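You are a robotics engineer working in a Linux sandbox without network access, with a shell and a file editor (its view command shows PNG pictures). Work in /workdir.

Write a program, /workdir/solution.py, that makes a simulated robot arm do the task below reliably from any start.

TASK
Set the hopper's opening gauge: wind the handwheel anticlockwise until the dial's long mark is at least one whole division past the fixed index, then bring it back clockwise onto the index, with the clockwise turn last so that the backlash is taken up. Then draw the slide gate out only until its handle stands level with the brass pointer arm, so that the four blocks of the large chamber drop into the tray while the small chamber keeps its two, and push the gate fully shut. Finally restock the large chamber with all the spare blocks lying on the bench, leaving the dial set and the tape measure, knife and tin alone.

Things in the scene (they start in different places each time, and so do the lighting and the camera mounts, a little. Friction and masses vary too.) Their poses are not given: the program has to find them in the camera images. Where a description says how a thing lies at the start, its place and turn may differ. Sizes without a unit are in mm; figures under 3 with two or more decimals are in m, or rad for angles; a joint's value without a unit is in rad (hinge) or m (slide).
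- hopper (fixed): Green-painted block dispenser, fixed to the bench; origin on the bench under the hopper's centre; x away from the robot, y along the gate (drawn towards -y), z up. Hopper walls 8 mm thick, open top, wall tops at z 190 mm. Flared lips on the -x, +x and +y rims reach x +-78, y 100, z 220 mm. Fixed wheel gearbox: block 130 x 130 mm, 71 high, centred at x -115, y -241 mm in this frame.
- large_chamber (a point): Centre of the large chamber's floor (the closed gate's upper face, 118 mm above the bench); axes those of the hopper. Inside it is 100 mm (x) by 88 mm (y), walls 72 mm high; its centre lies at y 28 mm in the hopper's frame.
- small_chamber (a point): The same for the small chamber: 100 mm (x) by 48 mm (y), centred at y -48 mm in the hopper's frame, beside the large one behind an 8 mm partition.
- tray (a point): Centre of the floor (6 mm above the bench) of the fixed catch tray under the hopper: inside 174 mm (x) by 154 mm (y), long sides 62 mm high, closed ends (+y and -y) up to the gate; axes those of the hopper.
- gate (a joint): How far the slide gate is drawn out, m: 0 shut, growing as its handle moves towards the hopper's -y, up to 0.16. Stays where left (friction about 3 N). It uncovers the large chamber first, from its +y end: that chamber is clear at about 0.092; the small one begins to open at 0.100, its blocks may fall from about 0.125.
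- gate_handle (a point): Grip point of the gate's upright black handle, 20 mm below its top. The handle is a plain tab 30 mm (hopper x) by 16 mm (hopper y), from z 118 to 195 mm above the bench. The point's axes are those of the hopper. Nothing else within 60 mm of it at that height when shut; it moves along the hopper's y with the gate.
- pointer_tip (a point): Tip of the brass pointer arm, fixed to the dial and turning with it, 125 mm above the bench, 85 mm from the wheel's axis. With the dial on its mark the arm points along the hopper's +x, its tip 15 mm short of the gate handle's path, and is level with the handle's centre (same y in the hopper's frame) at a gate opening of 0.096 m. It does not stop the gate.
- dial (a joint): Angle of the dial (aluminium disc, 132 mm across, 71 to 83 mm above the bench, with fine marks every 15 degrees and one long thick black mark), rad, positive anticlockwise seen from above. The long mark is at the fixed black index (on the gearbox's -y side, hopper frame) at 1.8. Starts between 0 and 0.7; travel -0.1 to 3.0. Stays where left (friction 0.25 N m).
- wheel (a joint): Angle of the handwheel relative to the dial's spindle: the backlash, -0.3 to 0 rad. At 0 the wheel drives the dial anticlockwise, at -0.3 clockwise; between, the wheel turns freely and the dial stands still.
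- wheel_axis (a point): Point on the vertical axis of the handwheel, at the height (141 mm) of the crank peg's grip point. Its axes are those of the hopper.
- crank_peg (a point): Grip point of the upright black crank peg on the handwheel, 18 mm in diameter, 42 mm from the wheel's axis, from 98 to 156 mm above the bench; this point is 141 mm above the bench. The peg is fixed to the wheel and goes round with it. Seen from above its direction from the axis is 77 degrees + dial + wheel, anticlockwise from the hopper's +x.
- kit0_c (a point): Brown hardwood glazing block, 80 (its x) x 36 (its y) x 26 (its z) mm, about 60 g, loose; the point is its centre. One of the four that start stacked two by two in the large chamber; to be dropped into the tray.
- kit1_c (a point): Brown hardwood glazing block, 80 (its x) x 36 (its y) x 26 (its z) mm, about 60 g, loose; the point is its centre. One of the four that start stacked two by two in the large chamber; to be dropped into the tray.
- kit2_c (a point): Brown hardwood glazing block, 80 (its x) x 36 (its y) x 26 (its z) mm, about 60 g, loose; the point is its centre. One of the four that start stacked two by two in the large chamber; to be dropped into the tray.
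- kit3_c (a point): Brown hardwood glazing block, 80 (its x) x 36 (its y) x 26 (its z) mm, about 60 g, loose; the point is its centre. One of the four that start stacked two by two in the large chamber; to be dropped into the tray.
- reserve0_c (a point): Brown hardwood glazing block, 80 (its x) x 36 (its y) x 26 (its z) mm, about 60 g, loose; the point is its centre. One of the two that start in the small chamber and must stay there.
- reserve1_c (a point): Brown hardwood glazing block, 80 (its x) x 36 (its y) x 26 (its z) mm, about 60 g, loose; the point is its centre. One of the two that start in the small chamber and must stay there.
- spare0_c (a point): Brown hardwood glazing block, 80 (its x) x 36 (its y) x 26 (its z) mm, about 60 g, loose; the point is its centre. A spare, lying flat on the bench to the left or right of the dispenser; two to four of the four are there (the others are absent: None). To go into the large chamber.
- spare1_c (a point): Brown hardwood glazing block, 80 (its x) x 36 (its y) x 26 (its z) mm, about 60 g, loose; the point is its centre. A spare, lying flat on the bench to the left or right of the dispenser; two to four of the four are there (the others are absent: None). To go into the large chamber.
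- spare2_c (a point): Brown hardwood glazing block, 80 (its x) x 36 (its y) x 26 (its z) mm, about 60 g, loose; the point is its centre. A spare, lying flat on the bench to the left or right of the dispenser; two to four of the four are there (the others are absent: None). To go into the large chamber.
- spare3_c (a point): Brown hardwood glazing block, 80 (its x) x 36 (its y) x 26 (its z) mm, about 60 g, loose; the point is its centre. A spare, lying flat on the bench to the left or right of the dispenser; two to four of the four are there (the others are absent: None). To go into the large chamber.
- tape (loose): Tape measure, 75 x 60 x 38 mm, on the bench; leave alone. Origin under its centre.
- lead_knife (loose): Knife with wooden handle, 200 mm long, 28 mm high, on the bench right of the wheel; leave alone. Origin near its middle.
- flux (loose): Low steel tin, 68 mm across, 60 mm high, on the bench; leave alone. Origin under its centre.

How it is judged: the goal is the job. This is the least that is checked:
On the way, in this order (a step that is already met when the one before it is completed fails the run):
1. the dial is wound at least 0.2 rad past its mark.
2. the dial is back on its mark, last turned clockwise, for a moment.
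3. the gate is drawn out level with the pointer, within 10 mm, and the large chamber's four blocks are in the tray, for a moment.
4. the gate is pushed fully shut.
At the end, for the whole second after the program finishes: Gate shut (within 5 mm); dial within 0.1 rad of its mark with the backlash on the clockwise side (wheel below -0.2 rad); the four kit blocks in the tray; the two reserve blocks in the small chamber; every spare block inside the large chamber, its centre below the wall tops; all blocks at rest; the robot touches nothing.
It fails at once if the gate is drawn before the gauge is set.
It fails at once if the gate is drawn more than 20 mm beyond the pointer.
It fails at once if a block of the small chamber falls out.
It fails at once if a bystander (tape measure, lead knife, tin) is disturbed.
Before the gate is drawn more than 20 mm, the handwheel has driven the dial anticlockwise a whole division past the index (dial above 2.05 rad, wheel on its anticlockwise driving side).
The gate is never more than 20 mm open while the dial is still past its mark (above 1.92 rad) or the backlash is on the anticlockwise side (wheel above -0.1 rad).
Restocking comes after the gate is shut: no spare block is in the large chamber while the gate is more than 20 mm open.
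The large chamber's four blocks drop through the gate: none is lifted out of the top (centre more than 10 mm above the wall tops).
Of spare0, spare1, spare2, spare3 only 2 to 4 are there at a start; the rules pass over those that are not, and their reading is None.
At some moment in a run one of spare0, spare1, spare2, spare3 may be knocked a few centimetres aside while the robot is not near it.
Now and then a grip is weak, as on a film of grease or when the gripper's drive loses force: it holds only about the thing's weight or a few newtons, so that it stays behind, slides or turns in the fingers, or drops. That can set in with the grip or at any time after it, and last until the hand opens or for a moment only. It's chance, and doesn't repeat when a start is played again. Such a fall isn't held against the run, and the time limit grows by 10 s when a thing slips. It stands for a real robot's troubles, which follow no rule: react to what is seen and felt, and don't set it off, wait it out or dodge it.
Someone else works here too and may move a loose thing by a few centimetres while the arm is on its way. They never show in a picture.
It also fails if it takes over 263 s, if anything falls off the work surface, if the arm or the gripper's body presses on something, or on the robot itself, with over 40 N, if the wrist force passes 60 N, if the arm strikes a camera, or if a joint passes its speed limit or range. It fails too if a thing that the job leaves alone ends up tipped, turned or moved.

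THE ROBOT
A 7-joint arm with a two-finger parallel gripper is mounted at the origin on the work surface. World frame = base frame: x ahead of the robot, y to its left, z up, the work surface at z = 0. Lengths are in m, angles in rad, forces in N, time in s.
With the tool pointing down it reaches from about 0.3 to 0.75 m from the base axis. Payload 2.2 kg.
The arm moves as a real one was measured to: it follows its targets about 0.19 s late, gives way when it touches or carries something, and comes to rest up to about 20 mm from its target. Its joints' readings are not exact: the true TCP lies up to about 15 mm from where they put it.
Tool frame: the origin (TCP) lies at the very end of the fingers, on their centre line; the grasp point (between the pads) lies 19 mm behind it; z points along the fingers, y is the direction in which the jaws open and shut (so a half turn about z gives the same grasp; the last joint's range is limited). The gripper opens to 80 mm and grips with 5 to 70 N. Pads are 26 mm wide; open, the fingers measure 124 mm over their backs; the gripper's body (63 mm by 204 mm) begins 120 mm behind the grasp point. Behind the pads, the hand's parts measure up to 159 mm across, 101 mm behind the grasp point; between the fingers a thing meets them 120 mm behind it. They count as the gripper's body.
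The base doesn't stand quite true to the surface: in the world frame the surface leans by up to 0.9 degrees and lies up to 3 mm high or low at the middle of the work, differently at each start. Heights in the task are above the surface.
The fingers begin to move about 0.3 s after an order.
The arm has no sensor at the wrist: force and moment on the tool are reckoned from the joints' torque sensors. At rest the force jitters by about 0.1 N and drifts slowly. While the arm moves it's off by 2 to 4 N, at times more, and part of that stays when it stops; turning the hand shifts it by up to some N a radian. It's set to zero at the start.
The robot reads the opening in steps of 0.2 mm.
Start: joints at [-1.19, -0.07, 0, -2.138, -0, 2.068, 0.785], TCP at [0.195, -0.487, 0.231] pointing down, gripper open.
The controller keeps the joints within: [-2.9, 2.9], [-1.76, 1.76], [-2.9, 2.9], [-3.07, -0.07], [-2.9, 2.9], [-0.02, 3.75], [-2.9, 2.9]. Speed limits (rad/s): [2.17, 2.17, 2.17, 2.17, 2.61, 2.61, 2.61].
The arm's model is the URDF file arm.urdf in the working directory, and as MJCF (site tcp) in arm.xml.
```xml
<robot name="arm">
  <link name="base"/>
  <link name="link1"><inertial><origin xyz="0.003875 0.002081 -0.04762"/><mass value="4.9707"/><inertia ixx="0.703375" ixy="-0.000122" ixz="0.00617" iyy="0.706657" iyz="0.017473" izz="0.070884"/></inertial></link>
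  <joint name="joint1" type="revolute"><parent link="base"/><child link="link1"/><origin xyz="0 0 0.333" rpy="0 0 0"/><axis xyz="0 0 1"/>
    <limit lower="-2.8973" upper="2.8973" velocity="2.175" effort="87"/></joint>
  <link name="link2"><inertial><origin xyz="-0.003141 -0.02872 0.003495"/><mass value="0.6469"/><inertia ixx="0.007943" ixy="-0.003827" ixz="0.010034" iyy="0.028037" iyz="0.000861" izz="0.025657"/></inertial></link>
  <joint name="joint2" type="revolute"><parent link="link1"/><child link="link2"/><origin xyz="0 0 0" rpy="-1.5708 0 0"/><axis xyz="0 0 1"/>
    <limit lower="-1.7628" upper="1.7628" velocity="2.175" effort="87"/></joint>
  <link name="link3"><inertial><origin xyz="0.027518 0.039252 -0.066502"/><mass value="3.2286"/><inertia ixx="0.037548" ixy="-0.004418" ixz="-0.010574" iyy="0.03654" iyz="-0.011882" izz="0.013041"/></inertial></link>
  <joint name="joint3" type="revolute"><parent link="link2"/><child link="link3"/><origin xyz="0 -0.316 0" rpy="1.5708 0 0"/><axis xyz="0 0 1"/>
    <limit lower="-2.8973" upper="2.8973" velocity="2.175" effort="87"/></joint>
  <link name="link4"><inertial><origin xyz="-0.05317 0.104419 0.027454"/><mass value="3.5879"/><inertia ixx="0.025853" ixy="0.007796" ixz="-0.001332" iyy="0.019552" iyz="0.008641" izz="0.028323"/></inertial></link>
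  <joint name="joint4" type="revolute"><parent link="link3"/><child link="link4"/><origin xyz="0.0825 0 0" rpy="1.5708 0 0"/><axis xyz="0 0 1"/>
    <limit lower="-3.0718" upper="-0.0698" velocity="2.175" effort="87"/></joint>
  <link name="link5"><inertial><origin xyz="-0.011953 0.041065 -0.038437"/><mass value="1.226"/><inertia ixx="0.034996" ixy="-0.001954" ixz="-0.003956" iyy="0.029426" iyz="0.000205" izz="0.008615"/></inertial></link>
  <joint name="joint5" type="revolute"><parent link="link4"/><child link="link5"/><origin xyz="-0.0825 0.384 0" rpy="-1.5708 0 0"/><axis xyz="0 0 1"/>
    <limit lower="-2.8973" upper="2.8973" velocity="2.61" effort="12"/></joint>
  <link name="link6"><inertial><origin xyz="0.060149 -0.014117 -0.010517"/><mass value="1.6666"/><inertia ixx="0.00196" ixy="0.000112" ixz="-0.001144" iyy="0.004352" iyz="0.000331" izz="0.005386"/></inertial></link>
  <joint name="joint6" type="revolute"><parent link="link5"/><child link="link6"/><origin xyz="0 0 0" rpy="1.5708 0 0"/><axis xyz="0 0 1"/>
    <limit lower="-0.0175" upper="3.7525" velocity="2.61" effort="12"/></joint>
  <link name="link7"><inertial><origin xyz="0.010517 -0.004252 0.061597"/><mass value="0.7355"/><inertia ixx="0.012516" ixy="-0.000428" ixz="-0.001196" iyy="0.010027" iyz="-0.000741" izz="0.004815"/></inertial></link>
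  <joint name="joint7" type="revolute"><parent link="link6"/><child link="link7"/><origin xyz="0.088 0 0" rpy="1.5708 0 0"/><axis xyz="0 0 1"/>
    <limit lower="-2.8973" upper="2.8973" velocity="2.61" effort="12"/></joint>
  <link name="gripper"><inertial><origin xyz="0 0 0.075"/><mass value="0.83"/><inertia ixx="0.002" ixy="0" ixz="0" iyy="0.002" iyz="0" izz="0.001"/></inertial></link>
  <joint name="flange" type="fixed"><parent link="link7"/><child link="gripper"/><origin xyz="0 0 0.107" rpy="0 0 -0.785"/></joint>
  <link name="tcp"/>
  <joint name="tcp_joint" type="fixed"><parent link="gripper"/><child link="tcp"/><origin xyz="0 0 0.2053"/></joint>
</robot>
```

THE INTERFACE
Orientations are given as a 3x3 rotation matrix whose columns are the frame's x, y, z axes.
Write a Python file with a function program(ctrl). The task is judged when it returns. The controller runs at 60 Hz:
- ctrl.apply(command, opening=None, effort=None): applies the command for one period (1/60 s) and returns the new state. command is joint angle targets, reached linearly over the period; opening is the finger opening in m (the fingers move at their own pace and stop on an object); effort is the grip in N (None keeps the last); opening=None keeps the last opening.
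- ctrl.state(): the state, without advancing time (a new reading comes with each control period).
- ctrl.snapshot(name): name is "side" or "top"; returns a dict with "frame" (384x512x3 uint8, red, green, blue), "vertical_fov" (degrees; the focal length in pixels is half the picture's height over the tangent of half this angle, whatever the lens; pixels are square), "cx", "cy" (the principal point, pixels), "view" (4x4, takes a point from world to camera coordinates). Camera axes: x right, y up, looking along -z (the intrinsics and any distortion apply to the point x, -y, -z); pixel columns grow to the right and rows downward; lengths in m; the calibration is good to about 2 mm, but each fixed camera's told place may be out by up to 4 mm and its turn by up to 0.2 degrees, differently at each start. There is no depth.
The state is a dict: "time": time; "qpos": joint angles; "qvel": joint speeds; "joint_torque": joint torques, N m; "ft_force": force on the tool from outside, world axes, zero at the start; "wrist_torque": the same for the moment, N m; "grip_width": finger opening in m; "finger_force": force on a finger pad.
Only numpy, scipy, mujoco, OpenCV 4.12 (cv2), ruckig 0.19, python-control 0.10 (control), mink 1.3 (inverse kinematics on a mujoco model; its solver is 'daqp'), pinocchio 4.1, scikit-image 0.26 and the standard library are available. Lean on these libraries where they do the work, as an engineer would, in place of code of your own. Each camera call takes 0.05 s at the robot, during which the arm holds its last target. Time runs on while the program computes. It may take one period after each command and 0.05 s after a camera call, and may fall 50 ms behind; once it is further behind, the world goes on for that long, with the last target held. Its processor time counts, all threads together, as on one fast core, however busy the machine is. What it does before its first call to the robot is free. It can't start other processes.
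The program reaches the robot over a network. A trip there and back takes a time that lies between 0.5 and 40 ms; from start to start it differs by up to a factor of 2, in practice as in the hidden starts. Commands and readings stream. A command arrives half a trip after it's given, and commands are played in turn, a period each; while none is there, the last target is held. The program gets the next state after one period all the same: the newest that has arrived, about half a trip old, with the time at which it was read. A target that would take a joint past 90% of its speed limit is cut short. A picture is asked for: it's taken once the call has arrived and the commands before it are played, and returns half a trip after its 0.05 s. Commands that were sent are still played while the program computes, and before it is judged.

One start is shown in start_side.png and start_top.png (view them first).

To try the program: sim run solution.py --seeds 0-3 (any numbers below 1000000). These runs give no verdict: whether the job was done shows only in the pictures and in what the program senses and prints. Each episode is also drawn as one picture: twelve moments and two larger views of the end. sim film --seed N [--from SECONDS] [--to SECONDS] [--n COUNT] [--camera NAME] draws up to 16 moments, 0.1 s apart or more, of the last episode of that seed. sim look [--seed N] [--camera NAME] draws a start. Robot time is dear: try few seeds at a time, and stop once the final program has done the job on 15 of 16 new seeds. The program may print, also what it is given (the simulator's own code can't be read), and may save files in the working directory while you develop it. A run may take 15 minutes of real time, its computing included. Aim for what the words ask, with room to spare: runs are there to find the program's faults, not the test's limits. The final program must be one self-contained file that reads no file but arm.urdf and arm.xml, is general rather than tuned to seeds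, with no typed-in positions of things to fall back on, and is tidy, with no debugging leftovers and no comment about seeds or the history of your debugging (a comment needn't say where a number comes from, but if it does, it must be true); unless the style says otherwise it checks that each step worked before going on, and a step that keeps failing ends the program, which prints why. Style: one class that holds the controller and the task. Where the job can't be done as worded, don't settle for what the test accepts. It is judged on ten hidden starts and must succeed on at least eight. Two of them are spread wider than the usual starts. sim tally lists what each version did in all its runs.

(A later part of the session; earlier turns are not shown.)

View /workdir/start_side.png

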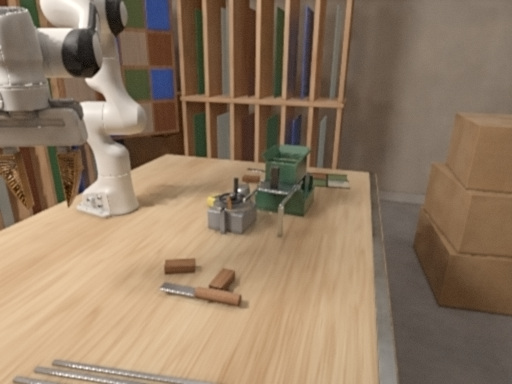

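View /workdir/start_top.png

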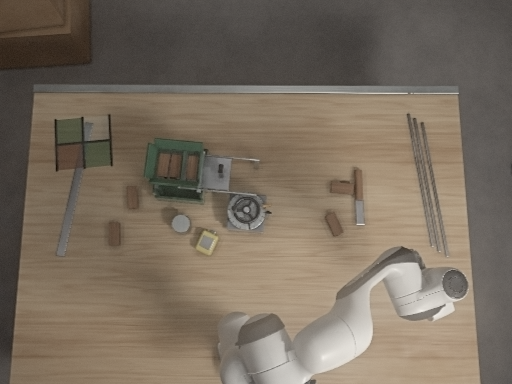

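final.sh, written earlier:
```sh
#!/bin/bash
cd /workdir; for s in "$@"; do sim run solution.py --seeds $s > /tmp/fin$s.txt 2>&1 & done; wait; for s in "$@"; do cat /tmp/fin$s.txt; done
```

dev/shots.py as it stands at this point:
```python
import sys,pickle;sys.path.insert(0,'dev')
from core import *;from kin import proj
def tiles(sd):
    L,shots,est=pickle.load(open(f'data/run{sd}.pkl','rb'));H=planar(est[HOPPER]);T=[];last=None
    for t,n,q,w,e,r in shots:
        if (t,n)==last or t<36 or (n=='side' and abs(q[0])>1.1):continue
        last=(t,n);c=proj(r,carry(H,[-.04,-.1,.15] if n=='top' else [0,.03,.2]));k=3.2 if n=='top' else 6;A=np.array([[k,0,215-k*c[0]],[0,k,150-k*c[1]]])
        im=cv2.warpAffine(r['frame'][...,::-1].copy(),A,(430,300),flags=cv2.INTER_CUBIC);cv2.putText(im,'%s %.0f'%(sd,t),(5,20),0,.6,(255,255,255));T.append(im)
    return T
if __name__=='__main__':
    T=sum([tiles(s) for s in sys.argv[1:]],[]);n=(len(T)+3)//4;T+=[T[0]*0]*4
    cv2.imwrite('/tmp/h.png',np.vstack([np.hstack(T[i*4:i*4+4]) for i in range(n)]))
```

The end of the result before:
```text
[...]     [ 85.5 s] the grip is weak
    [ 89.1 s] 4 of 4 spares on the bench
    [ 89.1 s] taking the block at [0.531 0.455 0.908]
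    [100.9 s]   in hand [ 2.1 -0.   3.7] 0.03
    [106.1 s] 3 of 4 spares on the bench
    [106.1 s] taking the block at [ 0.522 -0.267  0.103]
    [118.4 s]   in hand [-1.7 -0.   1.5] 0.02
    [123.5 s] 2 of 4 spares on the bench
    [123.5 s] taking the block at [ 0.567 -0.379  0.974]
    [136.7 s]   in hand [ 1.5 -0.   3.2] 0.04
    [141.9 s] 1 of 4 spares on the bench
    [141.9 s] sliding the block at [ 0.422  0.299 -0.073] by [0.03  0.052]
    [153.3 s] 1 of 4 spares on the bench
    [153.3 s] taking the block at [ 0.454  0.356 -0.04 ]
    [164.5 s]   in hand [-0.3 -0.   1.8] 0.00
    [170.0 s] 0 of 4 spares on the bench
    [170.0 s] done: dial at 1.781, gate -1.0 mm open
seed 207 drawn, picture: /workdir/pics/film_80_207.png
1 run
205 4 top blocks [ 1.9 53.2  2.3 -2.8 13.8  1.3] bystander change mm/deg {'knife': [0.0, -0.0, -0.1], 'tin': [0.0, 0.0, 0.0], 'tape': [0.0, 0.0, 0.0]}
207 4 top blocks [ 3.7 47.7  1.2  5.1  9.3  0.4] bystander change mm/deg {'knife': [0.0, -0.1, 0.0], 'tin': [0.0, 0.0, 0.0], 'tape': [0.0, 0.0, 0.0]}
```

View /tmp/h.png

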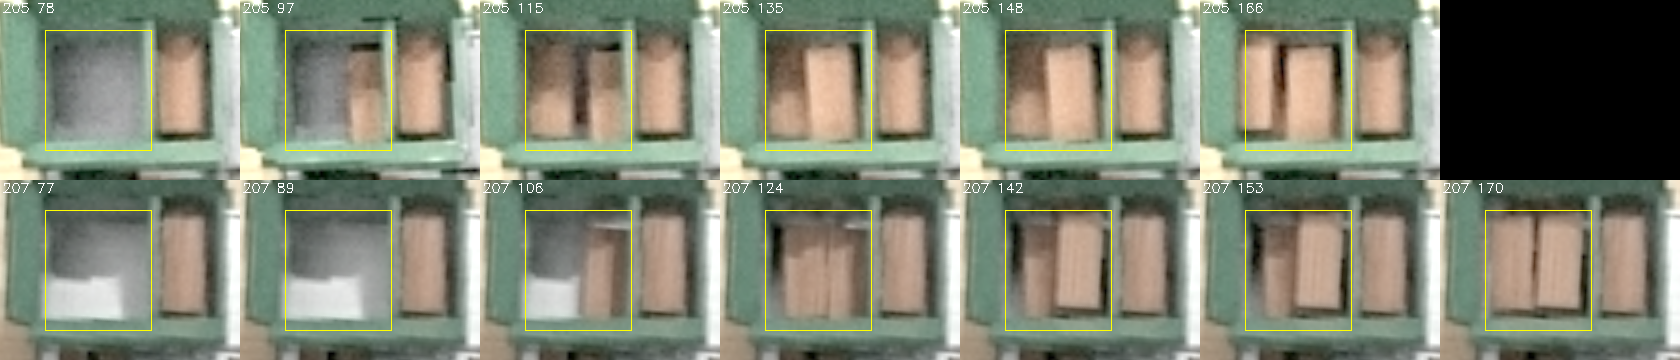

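```bash
cd /workdir && md5sum solution.py && dev/final.sh 300 301 302 303 | grep -v "spares on\|taking\|^1 run"; dev/final.sh 304 305 306 307 | grep -v "spares on\|taking\|^1 run"
```

```text
c2698ea466eea2489f6f62b7df659a75  solution.py
seed 300: ran (174.37 s, 1.62 s of it while the program computed)
  peaks (forces smoothed over 0.04 s; joint_speed as a share of its limit): {'wrist_N': 9.89, 'joint_speed': 0.57}; upsets: ['spare0 was moved 15 mm at 80.4 s']
  printed:
    [ 39.6 s] hopper at [ 0.662  0.09  -0.033], 4 spares
    [ 39.6 s] dial at 0.231, wheel at -0.29
    [ 54.9 s] wheel wound to [2.327 1.477]
    [ 58.1 s] dial at 1.794, wheel at -0.32
    [ 68.3 s] gate drawn 96.6 mm, pointer at 96.5 mm
    [ 76.8 s] gate 1.5 mm open, large chamber 0% covered
    [ 92.2 s] the block met the hopper early
    [123.2 s] the grip is weak
    [134.4 s] the grip is weak
    [172.9 s] done: dial at 1.794, gate 1.5 mm open
seed 300 drawn, picture: /workdir/pics/film_83_300.png
seed 301: ran (149.07 s, 1.37 s of it while the program computed)
  peaks (forces smoothed over 0.04 s; joint_speed as a share of its limit): {'wrist_N': 10.96, 'joint_speed': 0.58}; upsets: ['spare0 was moved 23 mm at 79.3 s']
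  printed:
    [ 39.8 s] hopper at [0.606 0.129 0.182], 4 spares
    [ 39.8 s] dial at 0.596, wheel at -0.27
    [ 55.1 s] wheel wound to [2.327 1.479]
    [ 58.3 s] dial at 1.789, wheel at -0.33
    [ 68.5 s] gate drawn 97.1 mm, pointer at 96.9 mm
    [ 77.0 s] gate 0.0 mm open, large chamber 0% covered
    [ 88.7 s] the block sits 23 mm and 0.04 rad off in the fingers
    [147.5 s] done: dial at 1.789, gate 0.0 mm open
seed 301 drawn, picture: /workdir/pics/film_81_301.png
seed 302: ran (133.28 s, 1.29 s of it while the program computed)
  peaks (forces smoothed over 0.04 s; joint_speed as a share of its limit): {'wrist_N': 11.08, 'joint_speed': 0.57}; upsets: ['spare0 was moved 35 mm at 3.6 s']
  printed:
    [ 39.6 s] hopper at [0.629 0.212 0.064], 3 spares
    [ 39.6 s] dial at 0.124, wheel at -0.08
    [ 54.8 s] wheel wound to [2.327 1.473]
    [ 57.8 s] dial at 1.829, wheel at -0.37
    [ 67.6 s] gate drawn 93.9 mm, pointer at 93.6 mm
    [ 76.0 s] gate 0.0 mm open, large chamber 0% covered
    [131.7 s] done: dial at 1.829, gate 0.0 mm open
seed 302 drawn, picture: /workdir/pics/film_82_302.png
seed 303: ran (150.17 s, 1.65 s of it while the program computed)
  peaks (forces smoothed over 0.04 s; joint_speed as a share of its limit): {'wrist_N': 11.08, 'joint_speed': 0.57}; upsets: ['spare3 knocked at 51.7 s']
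  printed:
    [ 39.3 s] hopper at [ 0.593  0.052 -0.041], 4 spares
    [ 39.3 s] dial at 0.553, wheel at -0.20
    [ 54.5 s] wheel wound to [2.325 1.473]
    [ 57.8 s] dial at 1.786, wheel at -0.30
    [ 67.8 s] gate drawn 97.6 mm, pointer at 97.2 mm
    [ 76.3 s] gate 0.0 mm open, large chamber 0% covered
    [148.6 s] done: dial at 1.784, gate 0.0 mm open
seed 303 drawn, picture: /workdir/pics/film_84_303.png
seed 304: ran (1.62 s)
  peaks (forces smoothed over 0.04 s; joint_speed as a share of its limit): {'wrist_N': 0.06, 'joint_speed': 0.0}
  printed:
    [  0.0 s] stopped: the hopper is not to be seen
seed 305: ran (132.48 s, 1.3 s of it while the program computed)
  peaks (forces smoothed over 0.04 s; joint_speed as a share of its limit): {'wrist_N': 11.18, 'joint_speed': 0.57}; upsets: ['spare0 was moved 32 mm at 16.6 s', 'spare0 knocked at 17.0 s']
  printed:
    [ 39.7 s] hopper at [0.613 0.102 0.064], 3 spares
    [ 39.7 s] dial at 0.514, wheel at -0.25
    [ 54.4 s] wheel wound to [2.327 1.477]
    [ 57.6 s] dial at 1.787, wheel at -0.29
    [ 67.7 s] gate drawn 97.2 mm, pointer at 97.1 mm
    [ 76.3 s] gate -0.5 mm open, large chamber 0% covered
    [131.0 s] done: dial at 1.787, gate -0.5 mm open
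seed 305 drawn, picture: /workdir/pics/film_86_305.png
seed 306: ran (114.65 s, 1.21 s of it while the program computed)
  peaks (forces smoothed over 0.04 s; joint_speed as a share of its limit): {'wrist_N': 11.05, 'joint_speed': 0.57}; upsets: ['spare1 was moved 31 mm at 3.7 s']
  printed:
    [ 40.2 s] hopper at [0.595 0.173 0.157], 2 spares
    [ 40.2 s] dial at 0.623, wheel at -0.19
    [ 54.9 s] wheel wound to [2.328 1.476]
    [ 58.0 s] dial at 1.789, wheel at -0.32
    [ 68.0 s] gate drawn 97.0 mm, pointer at 96.9 mm
    [ 76.5 s] gate 0.0 mm open, large chamber 0% covered
    [113.1 s] done: dial at 1.790, gate 1.0 mm open
seed 306 drawn, picture: /workdir/pics/film_88_306.png
seed 307: ran (113.56 s, 0.95 s of it while the program computed)
  peaks (forces smoothed over 0.04 s; joint_speed as a share of its limit): {'wrist_N': 11.51, 'joint_speed': 0.58}
  printed:
    [ 39.9 s] hopper at [0.555 0.033 0.174], 2 spares
    [ 39.9 s] dial at 0.127, wheel at -0.23
    [ 55.1 s] wheel wound to [2.33  1.476]
    [ 58.5 s] dial at 1.802, wheel at -0.35
    [ 68.7 s] gate drawn 96.1 mm, pointer at 95.8 mm
    [ 77.2 s] gate -0.5 mm open, large chamber 0% covered
    [112.0 s] done: dial at 1.802, gate -0.5 mm open
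seed 307 drawn, picture: /workdir/pics/film_85_307.png
```

```bash
cd /workdir && cat dev/fake.py; ls dev; grep -l "s%d\|s{" dev/*.py | head; sim look --seed 304 --camera top
```

View /workdir/pics/film_83_300.png

```text
import numpy as np,pickle,itertools
class Fake:
    def __init__(s,seed=0):
        s.d=pickle.load(open(f'/workdir/data/s{seed}.pkl','rb'));s.it={n:itertools.cycle(s.d[n]) for n in('top','side')}
    def state(s): return s.d['state']
    def snapshot(s,n): return next(s.it[n])
__pycache__
chk.py
core.py
dbg_tail.py
design.py
e1.py
e2.py
e3.py
e3_tail.py
fake.py
final.sh
fit.py
go.sh
grab.py
head.py
insp.py
kin.py
knock.py
land.py
land1.py
mv.py
p1_head.py
p2_motion.py
p3_calib.py
p4_see.py
p5_task.py
pl.py
plans.py
plot.py
rel.py
replay.py
shots.py
slip.py
surr.py
surv.py
sv.py
tune.py
vis.py
x.py
dev/fake.py
dev/vis.py
picture: /workdir/pics/look_3.png
```

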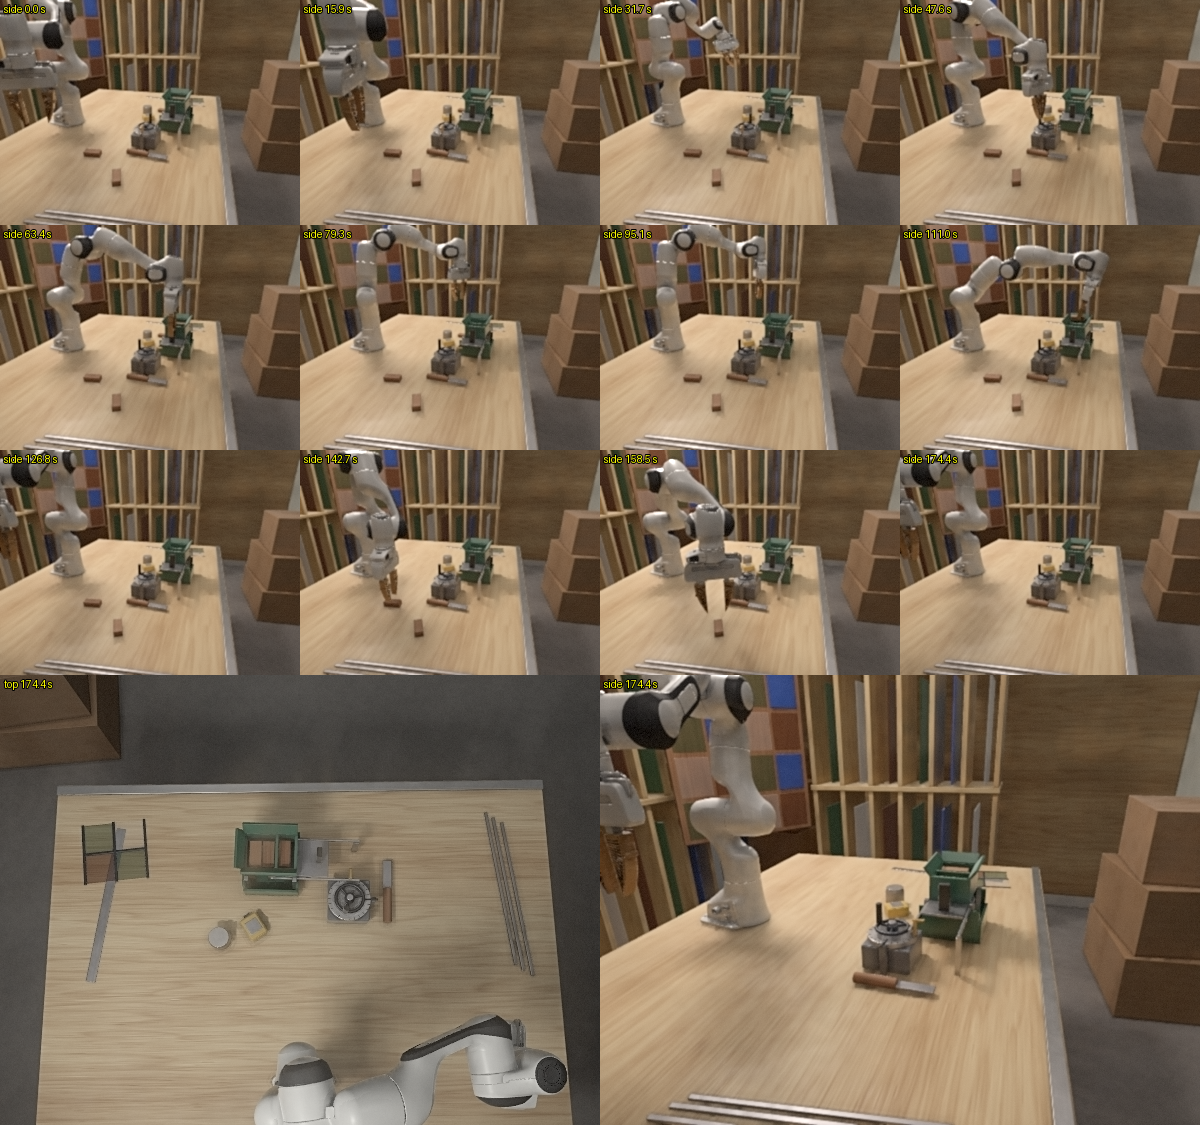

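View /workdir/pics/look_3.png

```bash
cd /workdir && cat dev/grab.py; sim tally | tail -30
```

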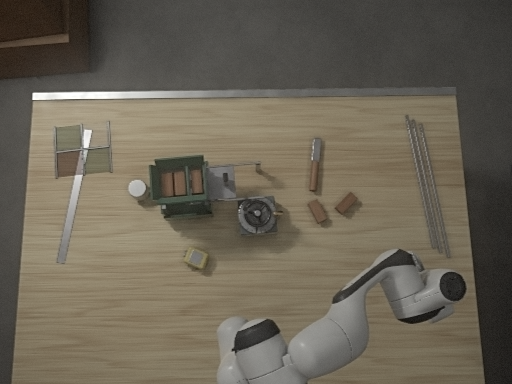

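```text
import pickle, time, numpy as np
def program(ctrl):
    s=ctrl.state()
    d={'state':s}
    for n in ('top','side'):
        d[n]=[ctrl.snapshot(n) for _ in range(4)]
    pickle.dump(d,open('data/g_%d.pkl'%(time.time()*1000),'wb'))
versions 1-23: 62 runs
version 24, dev/dbg104.py: 1 runs, on seeds 104; peak wrist force 12 N, highest fall 66 mm, largest shift of a thing to be left alone 0 mm
version 25, dev/dbg101.py: 1 runs, on seeds 101; peak wrist force 11 N, highest fall 108 mm, largest shift of a thing to be left alone 0 mm
version 26, dev/dbg104.py: 1 runs, on seeds 104; peak wrist force 12 N, highest fall 65 mm, largest shift of a thing to be left alone 0 mm
version 27, dev/dbg108.py: 1 runs, on seeds 108; peak wrist force 11 N, highest fall 101 mm, largest shift of a thing to be left alone 0 mm
version 28, dev/dbg107.py: 1 runs, on seeds 107; peak wrist force 12 N, highest fall 108 mm, largest shift of a thing to be left alone 0 mm
version 29, dev/x.py: 1 runs, on seeds 104; peak wrist force 9 N, highest fall 53 mm, largest shift of a thing to be left alone 0 mm
version 30, solution.py: 8 runs, on seeds 200-207; peak wrist force 12 N, highest fall 72 mm, largest shift of a thing to be left alone 0 mm
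version 31, dev/dbg207.py: 1 runs, on seeds 207; peak wrist force 11 N, highest fall 64 mm, largest shift of a thing to be left alone 0 mm
version 32, dev/dbg205.py: 1 runs, on seeds 205; peak wrist force 11 N, highest fall 55 mm, largest shift of a thing to be left alone 0 mm
version 33, dev/dbg205.py: 1 runs, on seeds 205; peak wrist force 10 N, highest fall 71 mm, largest shift of a thing to be left alone 0 mm
version 34, dev/dbg207.py: 1 runs, on seeds 207; peak wrist force 11 N, highest fall 64 mm, largest shift of a thing to be left alone 0 mm
version 35, solution.py as it stands: 8 runs, on seeds 300-307; peak wrist force 12 N, highest fall 68 mm, largest shift of a thing to be left alone 34 mm
```

```bash
cd /workdir && python - <<'E'
import subprocess,cv2,numpy as np,re
T=[]
for s in (300,301,302,303,305,306,307):
    end=float(re.search(r'ran \(([\d.]+)',open(f'/tmp/fin{s}.txt').read())[1]);I=[]
    for t in (0,end-.2):
        o=subprocess.run(f'sim film --seed {s} --from {t} --to {t+.1} --n 1 --camera top',shell=True,capture_output=True,text=True).stdout
        I.append(cv2.imread(o.split()[-1]))
    print(s,I[0].shape)
    a,b=[cv2.cvtColor(i,6) for i in I];im=cv2.merge([a,a,b]);h,w=a.shape;T.append(cv2.resize(im[int(.2*h):int(.8*h),int(.15*w):int(.85*w)],(600,385)))
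T+=[T[0]*0]*2
cv2.imwrite('/tmp/h.png',np.vstack([np.hstack(T[i:i+3]) for i in(0,3,6)]))
E
```

View /tmp/h.png

```text
300 (450, 1200, 3)
301 (450, 1200, 3)
302 (450, 1200, 3)
303 (450, 1200, 3)
305 (450, 1200, 3)
306 (450, 1200, 3)
307 (450, 1200, 3)
```

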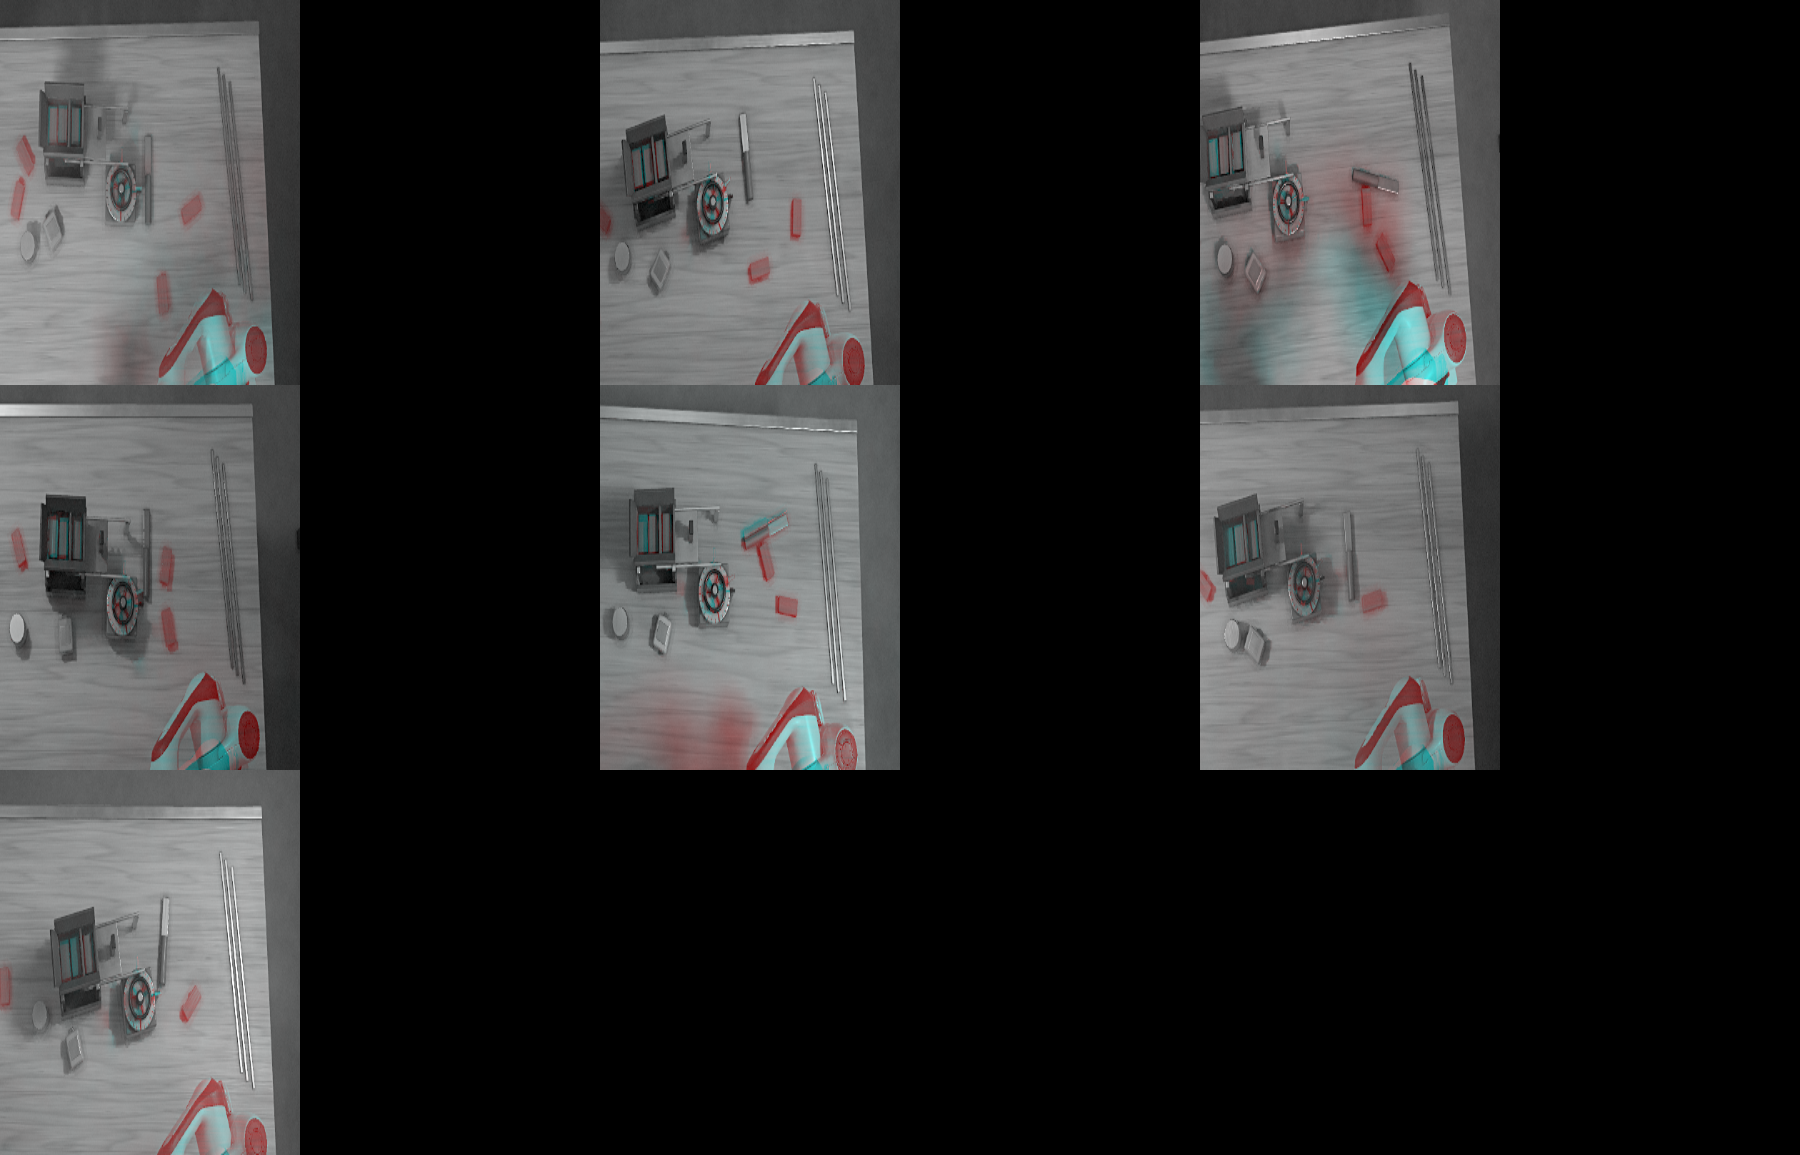

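```bash
cd /workdir && cat /tmp/fin305.txt; python - <<'E'
import subprocess,cv2,numpy as np,re
T=[]
for t in (0,16.4,16.8,17.1,17.5,19,22,26,40,76,94,112,132):
    o=subprocess.run(f'sim film --seed 305 --from {t} --to {t+.1} --n 1 --camera top',shell=True,capture_output=True,text=True).stdout
    im=cv2.resize(cv2.imread(o.split()[-1])[110:290,300:500],None,fx=2,fy=2,interpolation=cv2.INTER_CUBIC);cv2.putText(im,str(t),(5,20),0,.7,(0,255,255),2);T.append(im)
T+=[T[0]*0]*2
cv2.imwrite('/tmp/h.png',np.vstack([np.hstack(T[i:i+5]) for i in(0,5,10)]))
E
```

View /tmp/h.png

```text
seed 305: ran (132.48 s, 1.3 s of it while the program computed)
  peaks (forces smoothed over 0.04 s; joint_speed as a share of its limit): {'wrist_N': 11.18, 'joint_speed': 0.57}; upsets: ['spare0 was moved 32 mm at 16.6 s', 'spare0 knocked at 17.0 s']
  printed:
    [ 39.7 s] hopper at [0.613 0.102 0.064], 3 spares
    [ 39.7 s] dial at 0.514, wheel at -0.25
    [ 54.4 s] wheel wound to [2.327 1.477]
    [ 57.6 s] dial at 1.787, wheel at -0.29
    [ 67.7 s] gate drawn 97.2 mm, pointer at 97.1 mm
    [ 76.3 s] gate -0.5 mm open, large chamber 0% covered
    [ 76.3 s] 3 of 3 spares on the bench
    [ 76.3 s] taking the block at [0.544 0.413 0.514]
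    [ 93.3 s] 2 of 3 spares on the bench
    [ 93.3 s] taking the block at [ 0.501 -0.469  1.474]
    [113.2 s] 1 of 3 spares on the bench
    [113.2 s] taking the block at [ 0.601 -0.334  0.315]
    [131.0 s] 0 of 3 spares on the bench
    [131.0 s] done: dial at 1.787, gate -0.5 mm open
seed 305 drawn, picture: /workdir/pics/film_86_305.png
1 run
```

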